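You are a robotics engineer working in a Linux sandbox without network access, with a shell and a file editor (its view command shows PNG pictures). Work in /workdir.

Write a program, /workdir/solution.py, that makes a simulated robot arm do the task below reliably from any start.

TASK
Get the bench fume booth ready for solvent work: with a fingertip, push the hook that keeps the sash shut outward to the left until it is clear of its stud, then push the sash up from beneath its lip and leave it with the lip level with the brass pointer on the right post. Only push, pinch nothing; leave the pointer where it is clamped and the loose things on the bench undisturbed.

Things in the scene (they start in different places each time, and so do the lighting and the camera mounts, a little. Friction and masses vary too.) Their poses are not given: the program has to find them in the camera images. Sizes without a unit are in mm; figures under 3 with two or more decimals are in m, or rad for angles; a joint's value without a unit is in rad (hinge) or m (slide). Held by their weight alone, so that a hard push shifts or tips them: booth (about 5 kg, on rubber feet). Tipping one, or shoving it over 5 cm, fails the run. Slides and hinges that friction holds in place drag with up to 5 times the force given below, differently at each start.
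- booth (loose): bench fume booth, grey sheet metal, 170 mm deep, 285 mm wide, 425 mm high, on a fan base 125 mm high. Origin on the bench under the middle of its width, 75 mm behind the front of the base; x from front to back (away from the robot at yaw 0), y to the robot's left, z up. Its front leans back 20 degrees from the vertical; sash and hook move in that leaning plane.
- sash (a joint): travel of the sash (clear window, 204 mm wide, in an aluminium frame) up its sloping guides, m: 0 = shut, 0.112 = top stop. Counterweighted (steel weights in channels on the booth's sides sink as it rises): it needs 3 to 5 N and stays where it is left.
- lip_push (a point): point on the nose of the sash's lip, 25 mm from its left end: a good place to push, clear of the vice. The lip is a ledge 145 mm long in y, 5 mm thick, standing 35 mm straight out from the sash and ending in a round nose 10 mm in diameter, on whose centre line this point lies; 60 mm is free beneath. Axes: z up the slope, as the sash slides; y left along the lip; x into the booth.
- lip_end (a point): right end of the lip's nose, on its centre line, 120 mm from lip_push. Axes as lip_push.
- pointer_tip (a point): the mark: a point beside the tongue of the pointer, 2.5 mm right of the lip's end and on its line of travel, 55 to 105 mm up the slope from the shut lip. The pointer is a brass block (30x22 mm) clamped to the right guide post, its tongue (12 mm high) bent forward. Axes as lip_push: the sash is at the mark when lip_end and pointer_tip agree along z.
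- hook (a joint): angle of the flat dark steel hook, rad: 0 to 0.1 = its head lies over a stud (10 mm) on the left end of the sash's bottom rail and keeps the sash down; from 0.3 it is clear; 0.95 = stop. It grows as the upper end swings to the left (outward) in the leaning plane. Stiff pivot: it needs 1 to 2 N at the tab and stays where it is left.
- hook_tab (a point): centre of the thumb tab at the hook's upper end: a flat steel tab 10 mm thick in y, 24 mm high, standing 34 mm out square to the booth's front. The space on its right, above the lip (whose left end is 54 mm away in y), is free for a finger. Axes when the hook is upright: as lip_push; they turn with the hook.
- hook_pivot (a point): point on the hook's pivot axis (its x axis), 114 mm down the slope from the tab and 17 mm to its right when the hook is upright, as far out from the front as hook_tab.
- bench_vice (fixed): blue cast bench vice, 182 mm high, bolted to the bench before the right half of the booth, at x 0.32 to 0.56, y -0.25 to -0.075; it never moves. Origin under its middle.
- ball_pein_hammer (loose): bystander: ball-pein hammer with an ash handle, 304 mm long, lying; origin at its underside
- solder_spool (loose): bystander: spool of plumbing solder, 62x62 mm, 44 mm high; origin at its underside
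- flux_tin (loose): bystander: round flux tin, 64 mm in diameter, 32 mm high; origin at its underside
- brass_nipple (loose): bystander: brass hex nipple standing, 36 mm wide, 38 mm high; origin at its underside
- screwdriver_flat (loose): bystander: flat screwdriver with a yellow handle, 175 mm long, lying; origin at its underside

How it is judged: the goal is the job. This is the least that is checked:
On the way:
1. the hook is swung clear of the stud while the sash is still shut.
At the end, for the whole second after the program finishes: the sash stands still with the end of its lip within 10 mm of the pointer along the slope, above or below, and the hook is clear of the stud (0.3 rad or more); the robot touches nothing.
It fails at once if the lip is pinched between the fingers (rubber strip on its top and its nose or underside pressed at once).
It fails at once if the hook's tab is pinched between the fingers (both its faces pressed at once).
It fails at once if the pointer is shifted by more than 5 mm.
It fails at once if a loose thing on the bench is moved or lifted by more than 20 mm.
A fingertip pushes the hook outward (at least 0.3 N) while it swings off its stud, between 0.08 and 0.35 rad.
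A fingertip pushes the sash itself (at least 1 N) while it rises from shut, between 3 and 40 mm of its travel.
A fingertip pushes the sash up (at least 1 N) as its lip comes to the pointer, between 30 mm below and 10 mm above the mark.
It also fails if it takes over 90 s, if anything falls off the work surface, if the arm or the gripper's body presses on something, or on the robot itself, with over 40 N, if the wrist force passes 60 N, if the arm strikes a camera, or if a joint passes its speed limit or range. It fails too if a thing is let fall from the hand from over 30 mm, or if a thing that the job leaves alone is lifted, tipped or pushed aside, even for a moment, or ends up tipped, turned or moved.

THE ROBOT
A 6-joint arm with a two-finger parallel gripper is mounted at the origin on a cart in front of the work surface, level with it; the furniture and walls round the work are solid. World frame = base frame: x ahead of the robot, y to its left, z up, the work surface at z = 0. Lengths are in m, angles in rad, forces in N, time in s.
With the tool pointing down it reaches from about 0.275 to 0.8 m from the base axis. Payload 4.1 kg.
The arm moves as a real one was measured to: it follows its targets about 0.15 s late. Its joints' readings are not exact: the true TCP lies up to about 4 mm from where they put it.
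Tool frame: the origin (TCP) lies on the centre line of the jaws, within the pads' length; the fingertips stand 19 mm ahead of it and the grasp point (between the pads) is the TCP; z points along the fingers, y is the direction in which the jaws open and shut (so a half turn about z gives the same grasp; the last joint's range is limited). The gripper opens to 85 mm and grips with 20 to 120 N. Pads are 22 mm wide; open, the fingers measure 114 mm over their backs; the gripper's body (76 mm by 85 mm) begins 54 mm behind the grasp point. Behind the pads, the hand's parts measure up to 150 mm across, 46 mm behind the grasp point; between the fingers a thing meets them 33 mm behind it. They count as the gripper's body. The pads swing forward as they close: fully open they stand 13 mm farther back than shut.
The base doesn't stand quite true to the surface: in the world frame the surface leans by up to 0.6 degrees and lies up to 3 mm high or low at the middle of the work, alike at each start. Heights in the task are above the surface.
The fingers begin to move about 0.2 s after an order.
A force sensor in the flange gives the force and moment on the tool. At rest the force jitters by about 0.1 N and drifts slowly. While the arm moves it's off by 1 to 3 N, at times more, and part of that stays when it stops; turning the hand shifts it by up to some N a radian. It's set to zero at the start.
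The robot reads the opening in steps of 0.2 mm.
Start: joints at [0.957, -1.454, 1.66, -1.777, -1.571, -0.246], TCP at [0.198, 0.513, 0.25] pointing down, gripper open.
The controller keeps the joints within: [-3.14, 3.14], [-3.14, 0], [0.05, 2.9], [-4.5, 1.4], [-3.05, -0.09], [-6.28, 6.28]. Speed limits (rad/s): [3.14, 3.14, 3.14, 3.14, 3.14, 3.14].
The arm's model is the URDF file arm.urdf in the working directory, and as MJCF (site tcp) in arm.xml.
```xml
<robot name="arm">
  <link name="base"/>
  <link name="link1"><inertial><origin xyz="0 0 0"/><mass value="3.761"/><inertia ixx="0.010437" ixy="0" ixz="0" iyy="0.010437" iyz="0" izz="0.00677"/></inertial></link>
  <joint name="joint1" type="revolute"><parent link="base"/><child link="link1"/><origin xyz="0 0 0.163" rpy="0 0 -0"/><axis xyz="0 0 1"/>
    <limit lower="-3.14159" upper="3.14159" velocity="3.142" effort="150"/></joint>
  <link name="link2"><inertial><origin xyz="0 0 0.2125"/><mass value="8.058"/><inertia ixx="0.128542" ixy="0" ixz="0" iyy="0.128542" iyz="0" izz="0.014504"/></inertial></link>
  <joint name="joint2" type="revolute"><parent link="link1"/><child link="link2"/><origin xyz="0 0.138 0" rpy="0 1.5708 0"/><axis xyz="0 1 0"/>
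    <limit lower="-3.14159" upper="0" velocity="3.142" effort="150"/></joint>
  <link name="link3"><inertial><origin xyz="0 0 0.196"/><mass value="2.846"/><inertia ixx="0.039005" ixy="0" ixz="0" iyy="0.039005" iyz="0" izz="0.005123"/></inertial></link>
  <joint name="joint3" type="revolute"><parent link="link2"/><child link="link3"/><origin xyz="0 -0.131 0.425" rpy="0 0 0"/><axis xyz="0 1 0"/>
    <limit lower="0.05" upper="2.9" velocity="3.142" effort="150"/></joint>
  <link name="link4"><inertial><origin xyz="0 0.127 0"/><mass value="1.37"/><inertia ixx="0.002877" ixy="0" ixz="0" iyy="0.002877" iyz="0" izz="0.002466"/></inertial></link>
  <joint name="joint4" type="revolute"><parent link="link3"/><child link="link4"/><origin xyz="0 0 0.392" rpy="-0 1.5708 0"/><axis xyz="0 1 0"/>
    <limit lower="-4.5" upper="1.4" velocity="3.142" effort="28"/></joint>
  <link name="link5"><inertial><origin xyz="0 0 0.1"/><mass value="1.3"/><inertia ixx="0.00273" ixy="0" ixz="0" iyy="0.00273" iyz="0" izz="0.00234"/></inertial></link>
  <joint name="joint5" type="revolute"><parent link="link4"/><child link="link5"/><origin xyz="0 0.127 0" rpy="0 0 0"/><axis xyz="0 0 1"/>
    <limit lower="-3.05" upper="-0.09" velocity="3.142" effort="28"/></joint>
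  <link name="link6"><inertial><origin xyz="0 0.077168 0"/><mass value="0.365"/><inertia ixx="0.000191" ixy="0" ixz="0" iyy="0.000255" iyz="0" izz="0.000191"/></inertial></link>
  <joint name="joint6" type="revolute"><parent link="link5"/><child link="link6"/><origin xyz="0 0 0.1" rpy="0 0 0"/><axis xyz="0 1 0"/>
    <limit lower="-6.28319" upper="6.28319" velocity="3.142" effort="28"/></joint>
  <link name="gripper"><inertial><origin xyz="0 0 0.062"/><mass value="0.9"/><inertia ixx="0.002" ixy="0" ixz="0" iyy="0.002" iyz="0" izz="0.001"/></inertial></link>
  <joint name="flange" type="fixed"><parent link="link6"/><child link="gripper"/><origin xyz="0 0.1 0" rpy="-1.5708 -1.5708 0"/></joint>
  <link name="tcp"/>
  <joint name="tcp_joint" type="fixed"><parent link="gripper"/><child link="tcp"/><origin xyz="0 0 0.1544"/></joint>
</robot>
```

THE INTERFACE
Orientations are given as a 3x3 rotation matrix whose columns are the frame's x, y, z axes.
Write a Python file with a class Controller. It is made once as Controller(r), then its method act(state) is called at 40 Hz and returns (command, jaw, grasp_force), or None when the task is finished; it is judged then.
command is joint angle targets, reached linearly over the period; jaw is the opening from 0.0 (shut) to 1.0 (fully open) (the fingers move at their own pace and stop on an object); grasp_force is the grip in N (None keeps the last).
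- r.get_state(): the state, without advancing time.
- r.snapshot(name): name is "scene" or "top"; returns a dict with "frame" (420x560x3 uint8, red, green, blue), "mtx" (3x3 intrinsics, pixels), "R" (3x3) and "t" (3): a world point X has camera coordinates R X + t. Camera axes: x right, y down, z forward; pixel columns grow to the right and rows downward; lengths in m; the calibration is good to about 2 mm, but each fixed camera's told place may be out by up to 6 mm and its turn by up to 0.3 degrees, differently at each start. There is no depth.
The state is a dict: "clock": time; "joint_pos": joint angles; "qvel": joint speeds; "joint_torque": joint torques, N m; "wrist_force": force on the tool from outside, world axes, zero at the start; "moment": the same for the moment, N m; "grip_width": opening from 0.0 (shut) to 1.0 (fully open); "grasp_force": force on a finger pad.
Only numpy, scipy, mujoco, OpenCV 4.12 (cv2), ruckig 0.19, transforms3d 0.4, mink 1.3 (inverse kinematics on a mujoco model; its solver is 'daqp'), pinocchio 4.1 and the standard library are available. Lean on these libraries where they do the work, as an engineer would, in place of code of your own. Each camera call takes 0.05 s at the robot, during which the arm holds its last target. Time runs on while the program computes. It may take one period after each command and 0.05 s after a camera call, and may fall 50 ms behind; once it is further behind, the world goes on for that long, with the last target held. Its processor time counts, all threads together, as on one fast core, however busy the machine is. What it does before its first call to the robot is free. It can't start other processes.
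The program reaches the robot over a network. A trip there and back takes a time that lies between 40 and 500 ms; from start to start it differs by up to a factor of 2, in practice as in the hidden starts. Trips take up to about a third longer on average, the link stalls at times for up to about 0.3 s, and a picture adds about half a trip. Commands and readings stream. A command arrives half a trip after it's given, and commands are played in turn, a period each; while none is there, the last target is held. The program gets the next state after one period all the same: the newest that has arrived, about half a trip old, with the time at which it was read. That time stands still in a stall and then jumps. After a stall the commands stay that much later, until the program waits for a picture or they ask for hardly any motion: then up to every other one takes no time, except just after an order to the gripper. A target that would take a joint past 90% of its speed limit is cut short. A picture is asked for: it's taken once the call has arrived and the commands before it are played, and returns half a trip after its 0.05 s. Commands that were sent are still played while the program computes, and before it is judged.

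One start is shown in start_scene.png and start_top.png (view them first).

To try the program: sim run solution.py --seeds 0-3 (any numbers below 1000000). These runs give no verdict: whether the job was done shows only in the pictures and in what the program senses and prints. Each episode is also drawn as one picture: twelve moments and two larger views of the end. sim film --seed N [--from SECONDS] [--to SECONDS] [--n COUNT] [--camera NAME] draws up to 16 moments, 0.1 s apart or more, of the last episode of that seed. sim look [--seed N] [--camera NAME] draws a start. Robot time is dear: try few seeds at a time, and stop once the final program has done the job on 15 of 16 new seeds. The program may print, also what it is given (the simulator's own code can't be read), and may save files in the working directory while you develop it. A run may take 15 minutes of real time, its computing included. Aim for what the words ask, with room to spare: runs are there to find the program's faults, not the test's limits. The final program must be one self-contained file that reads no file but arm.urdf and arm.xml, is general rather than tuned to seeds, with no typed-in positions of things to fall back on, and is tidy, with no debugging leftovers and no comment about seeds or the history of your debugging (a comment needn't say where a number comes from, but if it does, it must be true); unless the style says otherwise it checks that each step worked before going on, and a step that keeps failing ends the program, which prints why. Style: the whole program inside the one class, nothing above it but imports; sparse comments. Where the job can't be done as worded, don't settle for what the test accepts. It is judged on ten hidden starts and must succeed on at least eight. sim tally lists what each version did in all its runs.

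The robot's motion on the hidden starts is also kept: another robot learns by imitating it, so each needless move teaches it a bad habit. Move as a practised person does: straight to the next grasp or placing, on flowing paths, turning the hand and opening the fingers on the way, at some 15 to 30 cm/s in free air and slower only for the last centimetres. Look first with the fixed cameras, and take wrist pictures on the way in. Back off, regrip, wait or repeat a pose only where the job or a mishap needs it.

View /workdir/start_scene.png

View /workdir/start_top.png

```bash
cd /workdir; ls -la; cat arm.xml; sim --help; nproc; python -V
```

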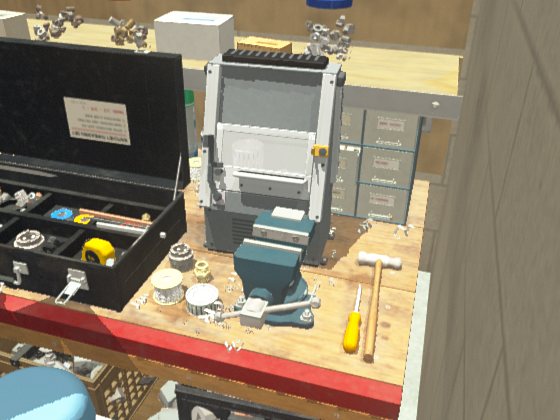

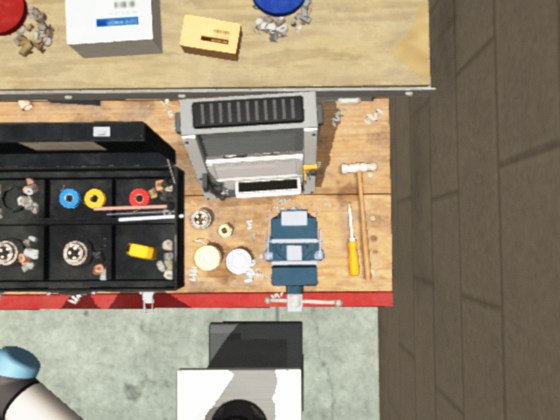

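```text
total 704
drwxr-xr-x  3 agent agent   4096 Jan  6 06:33 .
drwxr-xr-x 23 root  root    4096 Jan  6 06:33 ..
-rw-r--r--  1 agent agent   2853 Jan  1  1970 arm.urdf
-rw-r--r--  1 agent agent   1908 Jan  1  1970 arm.xml
drwxr-xr-x  2 agent agent   4096 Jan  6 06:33 pics
-rw-r--r--  1 agent agent 370727 Jan  1  1970 start_scene.png
-rw-r--r--  1 agent agent 325810 Jan  1  1970 start_top.png
<mujoco model="arm">
  <compiler angle="radian" eulerseq="XYZ"/>
  <worldbody>
    <body name="link1" pos="0 0 0.163" euler="0 0 -0">
      <joint name="joint1" axis="0 0 1" range="-3.14159 3.14159" armature="2.92"/>
      <inertial pos="0 0 0" mass="3.761" fullinertia="0.010437 0.010437 0.00677 0 0 0"/>
      <body name="link2" pos="0 0.138 0" euler="0 1.5708 0">
        <joint name="joint2" axis="0 1 0" range="-3.14159 0" armature="2.92"/>
        <inertial pos="0 0 0.2125" mass="8.058" fullinertia="0.128542 0.128542 0.014504 0 0 0"/>
        <body name="link3" pos="0 -0.131 0.425" euler="0 0 0">
          <joint name="joint3" axis="0 1 0" range="0.05 2.9" armature="2.59"/>
          <inertial pos="0 0 0.196" mass="2.846" fullinertia="0.039005 0.039005 0.005123 0 0 0"/>
          <body name="link4" pos="0 0 0.392" euler="-0 1.5708 0">
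            <joint name="joint4" axis="0 1 0" range="-4.5 1.4" armature="0.302"/>
            <inertial pos="0 0.127 0" mass="1.37" fullinertia="0.002877 0.002877 0.002466 0 0 0"/>
            <body name="link5" pos="0 0.127 0" euler="0 0 0">
              <joint name="joint5" axis="0 0 1" range="-3.05 -0.09" armature="0.297"/>
              <inertial pos="0 0 0.1" mass="1.3" fullinertia="0.00273 0.00273 0.00234 0 0 0"/>
              <body name="link6" pos="0 0 0.1" euler="0 0 0">
                <joint name="joint6" axis="0 1 0" range="-6.28319 6.28319" armature="0.292"/>
                <inertial pos="0 0.077168 0" mass="0.365" fullinertia="0.000191 0.000255 0.000191 0 0 0"/>
                <body name="gripper" pos="0 0.1 0" euler="-1.5708 -1.5708 0">
                  <inertial pos="0 0 0.062" mass="0.9" diaginertia="0.002 0.002 0.001"/>
                  <site name="tcp" pos="0 0 0.1544"/>
                </body>
              </body>
            </body>
          </body>
        </body>
      </body>
    </body>
  </worldbody>
</mujoco>usage: sim [-h] {run,look,film,tally} ...

positional arguments:
  {run,look,film,tally}

options:
  -h, --help            show this help message and exit
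4
Python 3.13.15
```

```bash
cd /workdir; sim run --help; sim look --help; sim film --help; ls pics; sim look --seed 1; ls -la pics
```

```bash
cd /workdir; mkdir -p dev; python -c "
import cv2
a=cv2.imread('start_scene.png');b=cv2.imread('start_top.png')
print(a.shape)
cv2.imwrite('dev/a.png',cv2.resize(a[40:280,180:370],None,fx=5,fy=5,interpolation=cv2.INTER_CUBIC))
cv2.imwrite('dev/b.png',cv2.resize(b[80:240,160:340],None,fx=6,fy=6,interpolation=cv2.INTER_CUBIC))
"
```

View /workdir/dev/a.png

View /workdir/dev/b.png

```text
usage: sim run [-h] [--seeds SEEDS] [--film] program

positional arguments:
  program

options:
  -h, --help     show this help message and exit
  --seeds SEEDS
  --film
usage: sim look [-h] [--seed SEED] [--camera CAMERA]

options:
  -h, --help       show this help message and exit
  --seed SEED
  --camera CAMERA
usage: sim film [-h] [--seed SEED] [--from START] [--to STOP] [--n N]
                [--camera CAMERA]

options:
  -h, --help       show this help message and exit
  --seed SEED
  --from START
  --to STOP
  --n N
  --camera CAMERA
picture: /workdir/pics/look_1.png
total 368
drwxr-xr-x 2 agent agent   4096 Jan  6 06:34 .
drwxr-xr-x 3 agent agent   4096 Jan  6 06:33 ..
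-rw-r--r-- 1 agent agent 366150 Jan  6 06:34 look_1.png
```

```text
(420, 560, 3)
```

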